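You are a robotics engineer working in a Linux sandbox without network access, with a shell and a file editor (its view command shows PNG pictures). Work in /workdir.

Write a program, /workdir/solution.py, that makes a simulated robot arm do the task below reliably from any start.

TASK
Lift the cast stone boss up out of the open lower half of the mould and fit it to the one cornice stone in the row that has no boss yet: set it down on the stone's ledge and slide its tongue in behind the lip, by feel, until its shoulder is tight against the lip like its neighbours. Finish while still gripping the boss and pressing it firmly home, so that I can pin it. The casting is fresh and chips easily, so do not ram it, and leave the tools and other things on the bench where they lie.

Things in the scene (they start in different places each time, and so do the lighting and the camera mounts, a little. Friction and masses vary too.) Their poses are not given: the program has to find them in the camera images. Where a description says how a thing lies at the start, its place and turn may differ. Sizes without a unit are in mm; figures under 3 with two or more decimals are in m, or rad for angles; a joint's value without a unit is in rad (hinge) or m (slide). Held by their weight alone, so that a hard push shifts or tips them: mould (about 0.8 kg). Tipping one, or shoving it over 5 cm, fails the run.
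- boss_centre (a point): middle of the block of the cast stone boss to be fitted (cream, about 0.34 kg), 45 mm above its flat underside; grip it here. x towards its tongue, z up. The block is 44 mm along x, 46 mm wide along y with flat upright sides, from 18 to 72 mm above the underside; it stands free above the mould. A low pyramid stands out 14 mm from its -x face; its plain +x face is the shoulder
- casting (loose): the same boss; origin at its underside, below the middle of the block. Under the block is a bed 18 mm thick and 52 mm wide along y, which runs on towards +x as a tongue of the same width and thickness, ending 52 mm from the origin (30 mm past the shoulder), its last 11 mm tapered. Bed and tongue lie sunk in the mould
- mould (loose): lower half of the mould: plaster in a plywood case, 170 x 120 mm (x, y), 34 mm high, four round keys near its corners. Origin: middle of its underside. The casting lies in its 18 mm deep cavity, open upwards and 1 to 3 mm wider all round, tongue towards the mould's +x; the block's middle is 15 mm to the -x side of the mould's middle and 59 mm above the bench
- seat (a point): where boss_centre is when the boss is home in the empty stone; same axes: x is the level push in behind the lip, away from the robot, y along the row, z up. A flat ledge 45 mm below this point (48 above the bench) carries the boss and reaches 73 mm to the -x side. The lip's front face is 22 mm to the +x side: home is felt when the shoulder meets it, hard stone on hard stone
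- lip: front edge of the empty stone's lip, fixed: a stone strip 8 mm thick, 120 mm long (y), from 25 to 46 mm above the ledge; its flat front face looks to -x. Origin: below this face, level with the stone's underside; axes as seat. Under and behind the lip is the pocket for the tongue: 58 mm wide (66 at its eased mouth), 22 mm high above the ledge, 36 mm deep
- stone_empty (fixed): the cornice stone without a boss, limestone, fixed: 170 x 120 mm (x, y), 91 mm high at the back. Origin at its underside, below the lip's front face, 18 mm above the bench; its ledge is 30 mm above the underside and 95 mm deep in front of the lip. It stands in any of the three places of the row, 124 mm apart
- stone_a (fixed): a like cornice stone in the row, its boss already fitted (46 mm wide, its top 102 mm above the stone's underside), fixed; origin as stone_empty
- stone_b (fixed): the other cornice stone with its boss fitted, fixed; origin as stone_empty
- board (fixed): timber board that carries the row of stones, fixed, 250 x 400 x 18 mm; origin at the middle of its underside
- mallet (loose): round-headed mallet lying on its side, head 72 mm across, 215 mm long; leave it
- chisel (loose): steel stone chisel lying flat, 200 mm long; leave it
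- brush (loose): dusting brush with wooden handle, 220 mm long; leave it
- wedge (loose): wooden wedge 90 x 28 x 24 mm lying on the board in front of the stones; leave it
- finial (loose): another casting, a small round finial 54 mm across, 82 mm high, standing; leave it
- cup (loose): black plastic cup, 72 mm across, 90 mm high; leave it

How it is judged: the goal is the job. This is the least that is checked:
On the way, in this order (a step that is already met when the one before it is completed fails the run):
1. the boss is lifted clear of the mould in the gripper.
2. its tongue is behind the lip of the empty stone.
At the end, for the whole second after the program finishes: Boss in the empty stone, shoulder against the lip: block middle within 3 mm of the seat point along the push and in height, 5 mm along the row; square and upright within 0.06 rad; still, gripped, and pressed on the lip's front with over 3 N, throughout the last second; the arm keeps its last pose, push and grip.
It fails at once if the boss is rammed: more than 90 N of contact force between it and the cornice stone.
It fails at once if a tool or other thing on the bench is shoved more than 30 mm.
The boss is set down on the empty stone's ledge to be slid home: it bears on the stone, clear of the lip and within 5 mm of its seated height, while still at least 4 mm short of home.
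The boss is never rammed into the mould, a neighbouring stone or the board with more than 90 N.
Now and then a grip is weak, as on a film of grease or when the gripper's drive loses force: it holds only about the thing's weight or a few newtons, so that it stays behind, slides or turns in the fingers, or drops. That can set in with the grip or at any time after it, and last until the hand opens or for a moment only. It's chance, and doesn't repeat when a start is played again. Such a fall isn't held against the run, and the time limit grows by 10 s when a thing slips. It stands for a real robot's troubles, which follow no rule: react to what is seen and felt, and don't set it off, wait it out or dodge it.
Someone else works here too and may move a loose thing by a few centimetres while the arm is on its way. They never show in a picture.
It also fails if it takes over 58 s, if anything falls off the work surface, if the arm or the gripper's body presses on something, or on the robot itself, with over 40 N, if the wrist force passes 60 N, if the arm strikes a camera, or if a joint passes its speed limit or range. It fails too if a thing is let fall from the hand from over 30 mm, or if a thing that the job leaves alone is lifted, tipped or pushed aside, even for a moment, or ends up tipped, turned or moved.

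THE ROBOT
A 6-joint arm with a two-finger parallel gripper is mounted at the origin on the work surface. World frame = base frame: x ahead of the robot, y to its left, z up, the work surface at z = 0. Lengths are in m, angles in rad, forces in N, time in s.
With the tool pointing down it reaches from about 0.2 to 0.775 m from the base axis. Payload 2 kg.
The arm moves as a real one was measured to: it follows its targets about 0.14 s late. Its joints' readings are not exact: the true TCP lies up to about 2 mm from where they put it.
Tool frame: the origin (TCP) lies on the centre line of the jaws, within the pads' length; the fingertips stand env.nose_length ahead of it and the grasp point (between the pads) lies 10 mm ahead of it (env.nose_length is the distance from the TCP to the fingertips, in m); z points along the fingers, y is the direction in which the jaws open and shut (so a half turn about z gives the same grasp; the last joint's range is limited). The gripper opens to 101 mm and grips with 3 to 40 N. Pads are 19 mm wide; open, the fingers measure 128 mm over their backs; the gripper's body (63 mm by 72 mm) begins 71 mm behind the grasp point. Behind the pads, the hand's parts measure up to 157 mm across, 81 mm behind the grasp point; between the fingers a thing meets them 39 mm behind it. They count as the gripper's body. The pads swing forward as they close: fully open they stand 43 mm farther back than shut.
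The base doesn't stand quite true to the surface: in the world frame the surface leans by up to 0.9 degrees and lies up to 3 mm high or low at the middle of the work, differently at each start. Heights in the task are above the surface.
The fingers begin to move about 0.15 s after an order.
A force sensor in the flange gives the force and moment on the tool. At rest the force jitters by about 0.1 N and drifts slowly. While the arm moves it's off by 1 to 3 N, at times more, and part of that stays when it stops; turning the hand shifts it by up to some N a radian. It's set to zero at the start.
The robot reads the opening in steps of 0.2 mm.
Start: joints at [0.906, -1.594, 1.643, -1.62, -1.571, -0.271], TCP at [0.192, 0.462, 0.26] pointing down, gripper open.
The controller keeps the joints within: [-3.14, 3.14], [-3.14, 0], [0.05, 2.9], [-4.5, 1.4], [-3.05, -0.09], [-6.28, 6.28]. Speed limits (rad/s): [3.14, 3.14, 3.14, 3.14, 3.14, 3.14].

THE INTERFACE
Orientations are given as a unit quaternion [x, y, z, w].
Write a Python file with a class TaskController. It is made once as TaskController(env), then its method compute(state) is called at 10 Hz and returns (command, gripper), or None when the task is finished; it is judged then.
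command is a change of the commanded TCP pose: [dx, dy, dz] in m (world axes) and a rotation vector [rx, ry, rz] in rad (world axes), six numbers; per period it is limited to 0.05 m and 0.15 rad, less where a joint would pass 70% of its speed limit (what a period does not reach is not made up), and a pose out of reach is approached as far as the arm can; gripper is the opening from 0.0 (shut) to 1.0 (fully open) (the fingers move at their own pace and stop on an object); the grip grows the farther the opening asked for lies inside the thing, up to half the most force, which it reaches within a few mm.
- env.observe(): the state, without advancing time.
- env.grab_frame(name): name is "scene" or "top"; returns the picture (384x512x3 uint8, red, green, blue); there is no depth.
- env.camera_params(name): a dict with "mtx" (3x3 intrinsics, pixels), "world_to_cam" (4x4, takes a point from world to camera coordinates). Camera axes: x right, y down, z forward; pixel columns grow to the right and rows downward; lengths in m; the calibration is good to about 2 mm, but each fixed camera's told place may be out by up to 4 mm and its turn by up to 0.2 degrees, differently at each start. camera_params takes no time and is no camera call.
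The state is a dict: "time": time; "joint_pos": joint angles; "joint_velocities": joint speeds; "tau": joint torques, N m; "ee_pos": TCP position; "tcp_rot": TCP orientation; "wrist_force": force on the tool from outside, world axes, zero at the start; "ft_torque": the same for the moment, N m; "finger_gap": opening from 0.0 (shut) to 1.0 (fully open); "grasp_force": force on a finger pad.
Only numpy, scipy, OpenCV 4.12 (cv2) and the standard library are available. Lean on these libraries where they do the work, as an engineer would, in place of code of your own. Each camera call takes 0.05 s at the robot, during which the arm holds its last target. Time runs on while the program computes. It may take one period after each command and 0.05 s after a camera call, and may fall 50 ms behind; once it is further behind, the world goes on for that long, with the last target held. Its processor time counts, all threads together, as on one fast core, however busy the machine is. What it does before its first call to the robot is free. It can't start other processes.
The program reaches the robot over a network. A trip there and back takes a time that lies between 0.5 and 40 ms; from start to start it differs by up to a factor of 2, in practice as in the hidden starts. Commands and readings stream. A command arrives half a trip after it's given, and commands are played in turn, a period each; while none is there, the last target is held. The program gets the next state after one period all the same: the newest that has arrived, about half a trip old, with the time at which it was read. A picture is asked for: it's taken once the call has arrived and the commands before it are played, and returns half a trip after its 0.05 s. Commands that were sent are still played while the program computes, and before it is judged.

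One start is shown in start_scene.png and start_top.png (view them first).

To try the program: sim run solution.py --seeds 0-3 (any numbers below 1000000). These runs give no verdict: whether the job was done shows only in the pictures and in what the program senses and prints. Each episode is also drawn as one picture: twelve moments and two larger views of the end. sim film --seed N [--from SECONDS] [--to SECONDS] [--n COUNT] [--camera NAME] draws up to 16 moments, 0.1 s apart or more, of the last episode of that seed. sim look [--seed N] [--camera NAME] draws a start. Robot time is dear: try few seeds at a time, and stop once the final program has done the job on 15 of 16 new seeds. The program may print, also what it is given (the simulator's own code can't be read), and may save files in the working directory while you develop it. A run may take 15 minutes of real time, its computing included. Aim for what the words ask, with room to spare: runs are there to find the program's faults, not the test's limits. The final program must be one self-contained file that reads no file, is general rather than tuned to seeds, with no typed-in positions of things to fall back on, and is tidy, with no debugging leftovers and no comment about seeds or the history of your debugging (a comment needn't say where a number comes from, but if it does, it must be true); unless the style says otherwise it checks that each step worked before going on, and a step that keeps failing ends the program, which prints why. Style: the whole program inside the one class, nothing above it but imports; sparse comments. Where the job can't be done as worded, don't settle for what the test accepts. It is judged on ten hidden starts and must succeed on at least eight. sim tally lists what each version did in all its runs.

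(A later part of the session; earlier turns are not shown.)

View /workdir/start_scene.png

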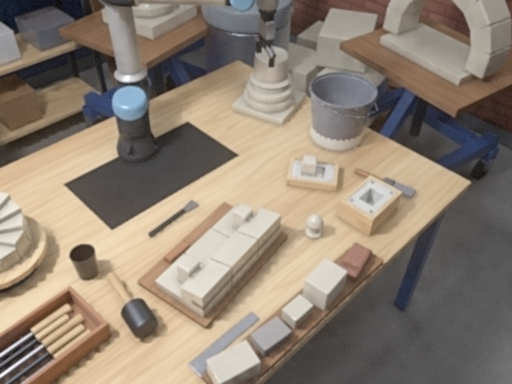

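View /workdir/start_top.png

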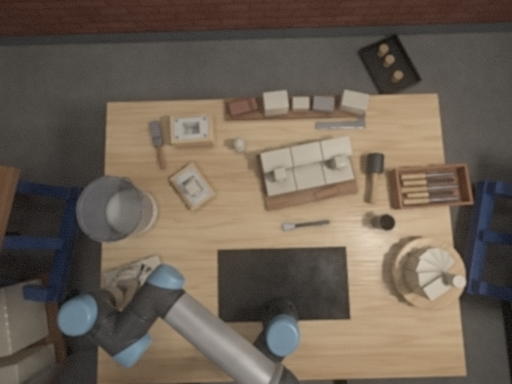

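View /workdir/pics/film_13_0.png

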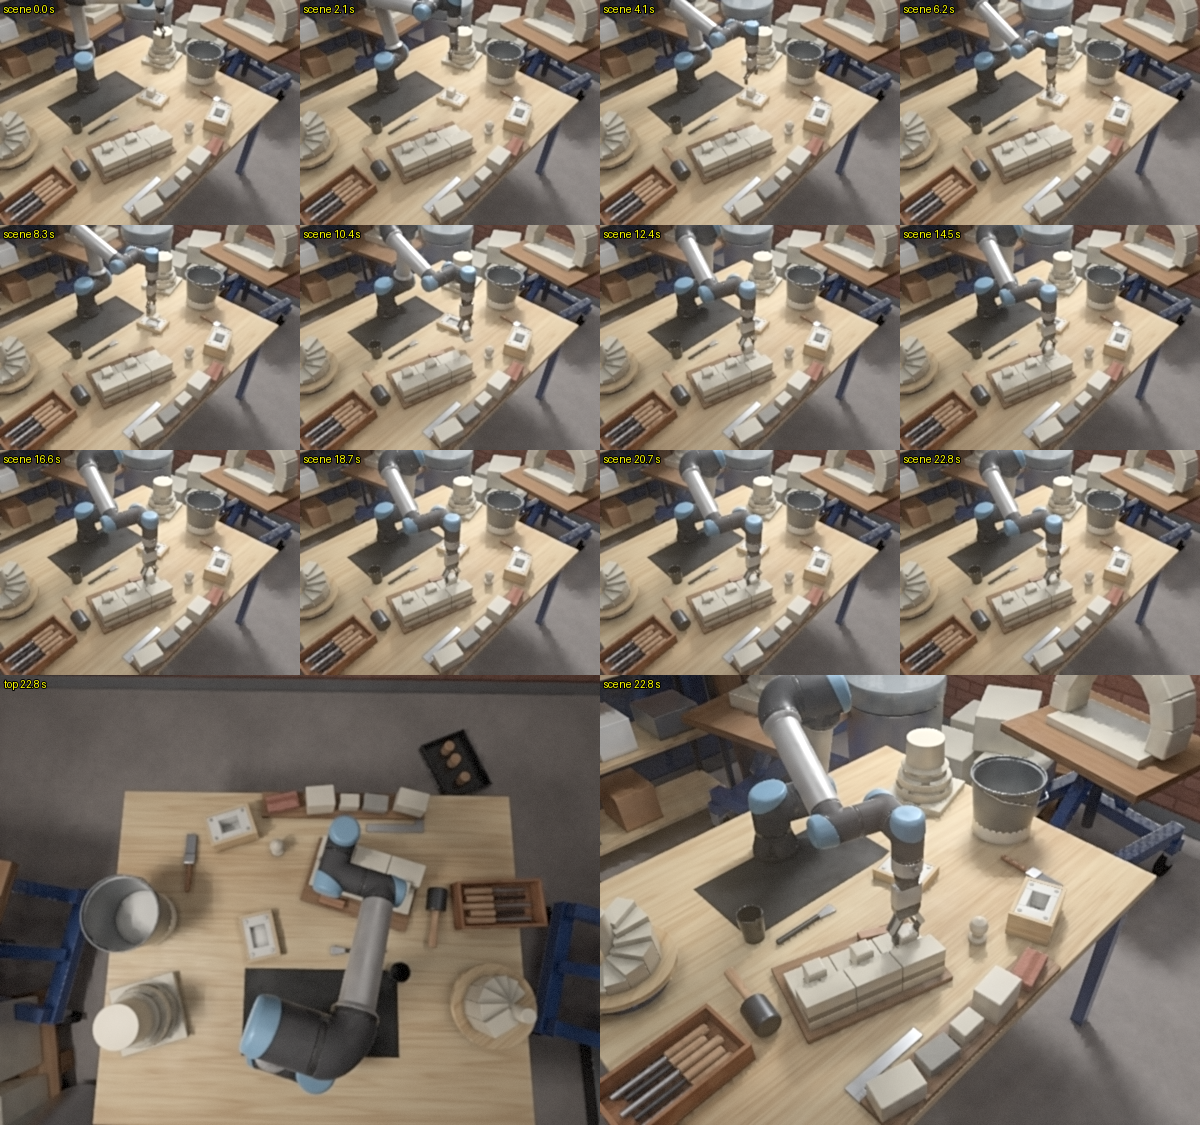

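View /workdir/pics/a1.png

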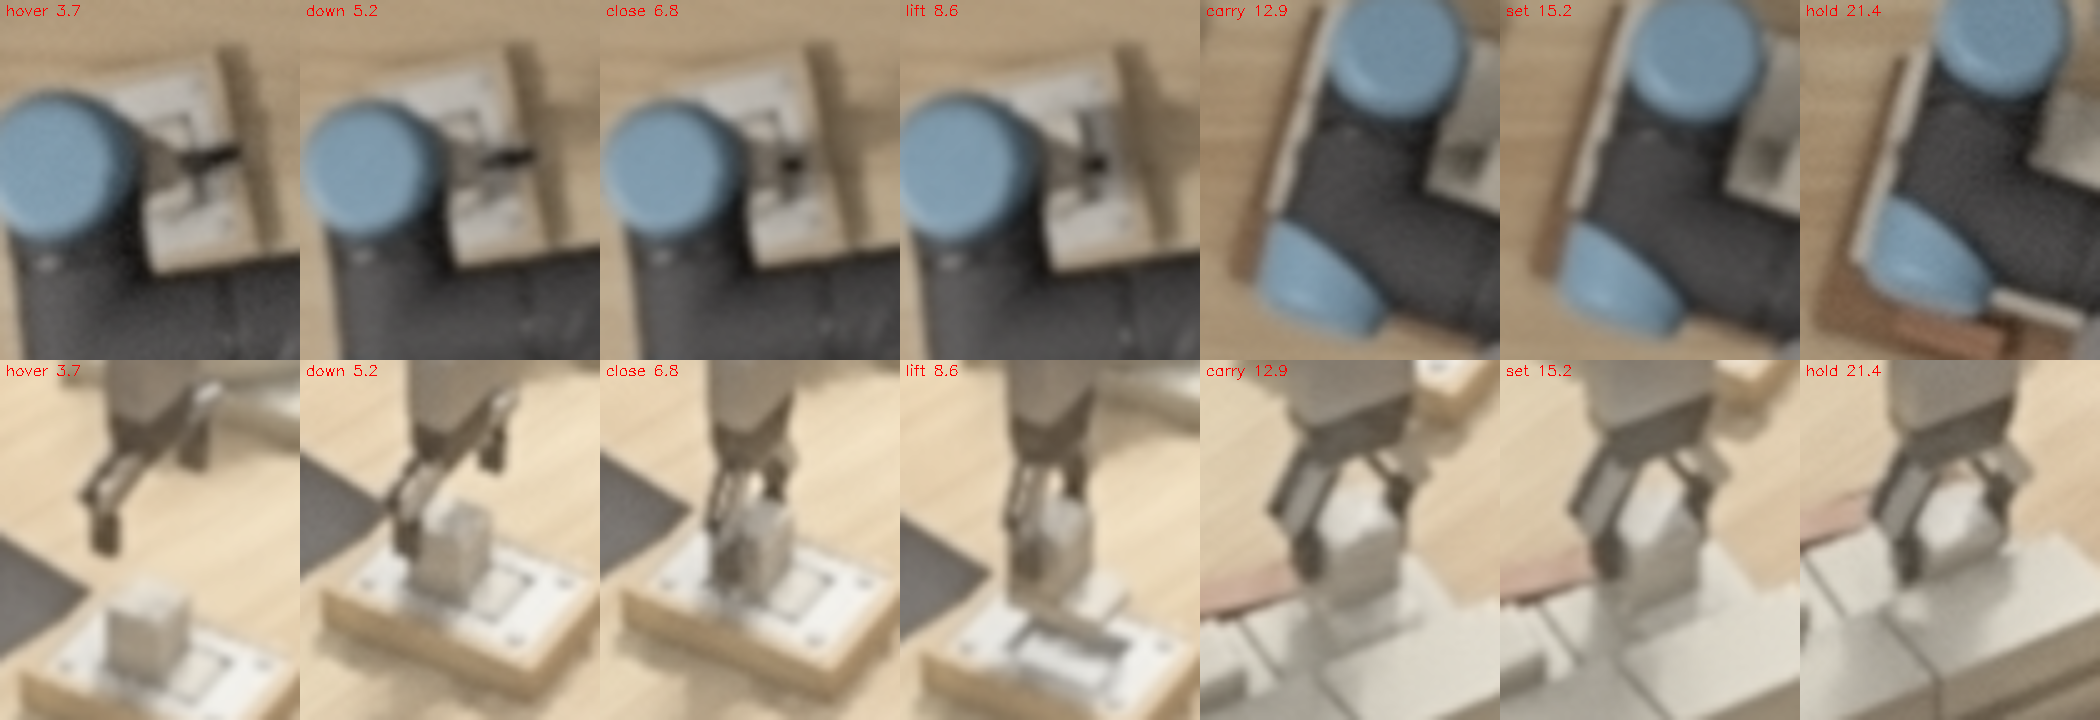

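```bash
cd /workdir; cat > sum.py <<'E'
import pickle,glob,sys,numpy as np
np.set_printoptions(precision=1,suppress=True,linewidth=220,floatmode='fixed')
for f in sorted(glob.glob('data/m_*.pkl'))[-int(sys.argv[1]):]:
  log,pics,info=pickle.load(open(f,'rb'));R=info['R'];r=R[:3,:3]
  last={l[0]:l[1] for l in log};print(f)
  for ph,st in last.items(): print('  %.1f'%st['time'],ph,(st['ee_pos']-R[:3,3])@r*1e3,'F',st['wrist_force']@r,'%.1f %.1f'%(st['finger_gap']*101,st['grasp_force']))
E
time sim run m1.py --seeds 1-8; python3 sum.py 8
```

```text
seed 1: ran (27.32 s, 0.61 s of it while the program computed)
  peaks (forces smoothed over 0.04 s; joint_speed as a share of its limit): {'wrist_N': 33.49, 'joint_speed': 0.29}
  printed:
    0 [0.641 0.014 0.171] -0.0030620547180027335 [ 0.551  0.347 -0.31 ] -0.0033860313803438236 0.8083
    relook [ 0.    -0.    -0.001] [ 0.58   0.556  0.342 -0.31 ]
seed 2: ran (25.07 s, 0.46 s of it while the program computed)
  peaks (forces smoothed over 0.04 s; joint_speed as a share of its limit): {'wrist_N': 23.1, 'joint_speed': 0.16}
  printed:
    -1 [ 0.558 -0.25  -0.252] 0.00011347877973369447 [0.45  0.288 0.013] 0.002674182306789674 0.6667
    relook [ 0.     0.    -0.002] [0.545 0.442 0.294 0.163]
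seed 3: ran (23.54 s, 0.62 s of it while the program computed)
  peaks (forces smoothed over 0.04 s; joint_speed as a share of its limit): {'wrist_N': 24.24, 'joint_speed': 0.25}
  printed:
    1 [ 0.6    0.046 -0.003] -0.0013516189970947164 [ 0.475  0.322 -0.281] -0.0012735763653684007 0.825
    relook [-0.    -0.     0.002] [ 0.607  0.478  0.318 -0.281]
seed 4: ran (23.7 s, 0.48 s of it while the program computed)
  peaks (forces smoothed over 0.04 s; joint_speed as a share of its limit): {'wrist_N': 28.77, 'joint_speed': 0.16}
  printed:
    0 [ 0.67  -0.146 -0.257] 0.000937568669329219 [0.484 0.316 0.225] 0.001902991116090158 0.6917
    relook [0.    0.    0.001] [0.561 0.478 0.318 0.225]
seed 5: ran (24.95 s, 0.53 s of it while the program computed)
  peaks (forces smoothed over 0.04 s; joint_speed as a share of its limit): {'wrist_N': 21.66, 'joint_speed': 0.2}
  printed:
    -1 [ 0.651 -0.277 -0.157] -0.002354419746297687 [0.464 0.234 0.528] -0.0004198062197221797 0.7333
    relook [-0.    -0.     0.003] [0.491 0.466 0.234 0.528]
seed 6: ran (25.58 s, 0.46 s of it while the program computed)
  peaks (forces smoothed over 0.04 s; joint_speed as a share of its limit): {'wrist_N': 26.76, 'joint_speed': 0.28}
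  printed:
    -1 [ 0.631 -0.271 -0.108] 0.00021538274388549494 [ 0.555  0.281 -0.524] 0.0005849423140625865 0.6667
    relook [ 0.    -0.    -0.007] [ 0.617  0.55   0.282 -0.524]
seed 7: ran (24.69 s, 0.47 s of it while the program computed)
  peaks (forces smoothed over 0.04 s; joint_speed as a share of its limit): {'wrist_N': 34.49, 'joint_speed': 0.23}
  printed:
    0 [ 0.593 -0.147 -0.182] -0.00031480596436594954 [ 0.43   0.223 -0.473] 0.0015330861905824555 0.675
    relook [-0.     0.     0.006] [ 0.642  0.43   0.228 -0.473]
seed 8: ran (24.33 s, 0.51 s of it while the program computed)
  peaks (forces smoothed over 0.04 s; joint_speed as a share of its limit): {'wrist_N': 36.06, 'joint_speed': 0.32}
  printed:
    1 [0.558 0.06  0.092] -0.003165564906946347 [ 0.445  0.362 -0.488] -0.004501466671095189 0.7167
    relook [-0.     0.     0.001] [ 0.603  0.454  0.354 -0.488]
seed 1 drawn, picture: /workdir/pics/film_21_1.png
seed 2 drawn, picture: /workdir/pics/film_21_2.png
seed 3 drawn, picture: /workdir/pics/film_21_3.png
seed 4 drawn, picture: /workdir/pics/film_21_4.png
seed 5 drawn, picture: /workdir/pics/film_21_5.png
seed 6 drawn, picture: /workdir/pics/film_21_6.png
seed 7 drawn, picture: /workdir/pics/film_21_7.png
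seed 8 drawn, picture: /workdir/pics/film_21_8.png
8 run
data/m_1799215279193853022.pkl
  4.8 go [-139.8  279.4  140.4] F [-0.5 -2.0 -0.1] 101.0 0.0
  6.3 hover [-139.9  279.3   69.2] F [ 0.4 -3.1 -0.3] 101.0 0.0
  7.9 close [-139.2  280.2   70.0] F [2.1 2.6 6.5] 45.7 20.9
  9.6 lift [-140.1  279.2  123.8] F [-0.3 -2.8 -4.6] 45.7 20.4
  13.4 carry [-67.3   0.0 115.7] F [ 0.5 -2.4 -4.8] 45.7 20.4
  15.6 set [-66.7  -0.0 103.9] F [-3.6 -2.5 10.4] 45.7 21.8
  20.8 slide [-18.4  -0.2 104.8] F [-1.0 -2.7 -1.1] 45.7 20.7
  22.1 hold [-17.4  -0.2 104.9] F [-20.2  -2.7  11.9] 45.7 22.0
data/m_1799215282363883951.pkl
  4.0 go [-253.5  490.5  143.0] F [-1.7 -2.3  0.4] 101.0 0.0
  5.5 hover [-253.4  490.6   71.7] F [-2.3 -2.1  0.7] 101.0 0.0
  7.1 close [-253.3  490.7   71.7] F [-1.4 -3.3  2.8] 45.7 21.4
  8.8 lift [-253.6  490.6  126.3] F [-1.4 -2.7 -3.7] 45.7 20.8
  14.7 carry [-67.2   0.1 115.7] F [-2.4 -1.6 -3.0] 45.7 20.8
  17.4 set [-66.5  -0.1 100.2] F [-6.4 -1.1 15.5] 45.7 23.1
  22.4 slide [-20.4  -0.1 100.4] F [-2.7 -2.6  0.3] 45.7 21.2
  23.7 hold [-19.4  -0.1 100.5] F [-22.1  -1.0  12.2] 45.7 22.1
data/m_1799215283556742098.pkl
  3.6 go [-311.3  392.1  141.4] F [-0.5  4.7 -0.1] 101.0 0.0
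  5.1 hover [-311.0  392.6   70.1] F [-1.6  5.3 -0.2] 101.0 0.0
  6.7 close [-310.9  392.6   70.1] F [-1.4  4.5  1.4] 45.7 21.5
  8.4 lift [-311.1  392.5  124.6] F [-0.8  5.6 -4.0] 45.7 21.1
  13.8 carry [-67.3   0.0 115.6] F [-0.5  7.3 -3.1] 45.7 21.1
  16.0 set [-66.8  -0.0 104.0] F [-4.3  7.3 10.8] 45.7 22.4
  21.0 slide [-20.5  -1.0 103.8] F [-7.6  7.3  3.2] 45.7 21.7
  22.3 hold [-20.0  -0.9 103.9] F [-27.6   7.5  13.5] 45.7 22.7
data/m_1799215311310777902.pkl
  3.7 go [-275.6  465.8  142.3] F [ 2.8  0.0 -0.3] 101.0 0.0
  5.2 hover [-275.5  465.3   71.1] F [ 2.8 -0.1  1.2] 101.0 0.0
  6.8 close [-275.6  465.8   71.1] F [2.5 1.4 3.8] 45.7 21.2
  8.5 lift [-275.8  465.2  125.6] F [ 3.0  0.5 -4.5] 45.7 20.5
  14.5 carry [-67.3   0.1 115.5] F [ 4.4 -1.4 -4.0] 45.7 20.5
  17.4 set [-67.0   0.1  98.8] F [ 2.4 -0.2  6.1] 45.7 21.6
  22.2 slide [-21.5   0.1  98.8] F [ 4.3 -0.4 -1.8] 45.7 20.7
  23.6 hold [-20.7   0.1  98.8] F [-15.5   1.2   8.6] 45.7 21.7
data/m_1799215313778869274.pkl
  4.9 go [-241.6  338.9  142.3] F [-1.0 -4.7  0.8] 101.0 0.0
  6.4 hover [-242.0  339.1   71.0] F [-1.4 -4.8  0.9] 101.0 0.0
  8.0 close [-241.6  339.8   71.4] F [-0.5 -0.1  5.3] 45.7 19.8
  9.7 lift [-242.2  339.0  125.6] F [-1.0 -4.6 -3.2] 45.7 20.4
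  14.5 carry [-67.3   0.1 115.7] F [-0.6 -4.7 -3.5] 45.7 20.4
  17.0 set [-66.7  -0.1 101.7] F [-5.2 -3.8 13.7] 45.7 22.5
  22.0 slide [-20.7   0.7 102.2] F [-9.4 -3.8  6.1] 45.7 21.4
  23.3 hold [-20.2   0.7 102.2] F [-30.0  -3.5  16.9] 45.7 22.6
data/m_1799215317183125111.pkl
  5.0 go [-149.3  546.4  140.8] F [ 2.8 -7.8  0.4] 101.0 0.0
  6.5 hover [-149.1  546.5   69.5] F [ 2.5 -8.4  0.0] 101.0 0.0
  8.1 close [-148.7  547.1   69.9] F [ 4.7 -4.0  3.1] 45.7 25.5
  9.8 lift [-149.3  546.4  124.0] F [ 3.3 -8.0 -4.0] 45.7 24.8
  15.7 carry [-67.3   0.1 115.6] F [ 3.2 -5.3 -3.3] 45.7 24.8
  18.1 set [-66.9   0.0 102.1] F [ 0.8 -4.0  7.6] 45.7 26.0
  22.9 slide [-22.4  -0.7 101.7] F [ 0.9 -4.7  1.2] 45.7 25.2
  24.2 hold [-21.9  -0.7 101.8] F [-20.7  -1.8  12.6] 45.7 26.5
data/m_1799215338521251405.pkl
  4.8 go [-45.3 350.3 140.0] F [-7.6  3.1  0.7] 101.0 0.0
  6.3 hover [-45.0 349.9  68.8] F [-9.0  3.2 -0.1] 101.0 0.0
  7.9 close [-44.9 349.9  68.8] F [-9.0  3.3  1.6] 45.7 21.2
  9.6 lift [-45.0 349.9 123.7] F [-7.9  3.2 -0.2] 30.3 0.0
  14.4 carry [-67.0   0.0 116.0] F [-6.6  0.7 -0.3] 30.3 0.0
  18.5 set [-67.0  -0.0  88.0] F [-6.0 -0.1  1.0] 30.3 0.0
  24.6 slide [-9.5 -0.8 84.8] F [-12.2   1.5   4.9] 30.3 3.2
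  25.9 hold [-9.0 -0.8 84.8] F [-33.2   2.8  18.6] 30.3 14.1
data/m_1799215342195085640.pkl
  5.1 go [-97.1 318.6 139.0] F [-0.1 11.2  0.2] 101.0 0.0
  6.6 hover [-97.3 318.8  67.8] F [-0.2 11.0 -0.1] 101.0 0.0
  8.2 close [-96.7 319.4  68.3] F [ 2.1 15.4  5.3] 45.7 23.3
  9.9 lift [-97.4 318.7 122.3] F [-0.1 11.4 -3.8] 45.7 22.6
  14.1 carry [-67.3   0.1 115.7] F [-2.3  8.2 -3.6] 45.7 22.6
  16.5 set [-66.7  -0.0 102.3] F [-6.5  7.9 13.0] 45.7 24.3
  21.6 slide [-19.7   1.0 102.2] F [-10.9   7.9   4.1] 45.7 23.5
  22.9 hold [-19.2   1.0 102.2] F [-33.7   7.8  19.3] 45.7 24.9

real	1m37.957s
user	0m0.029s
sys	0m0.008s
```

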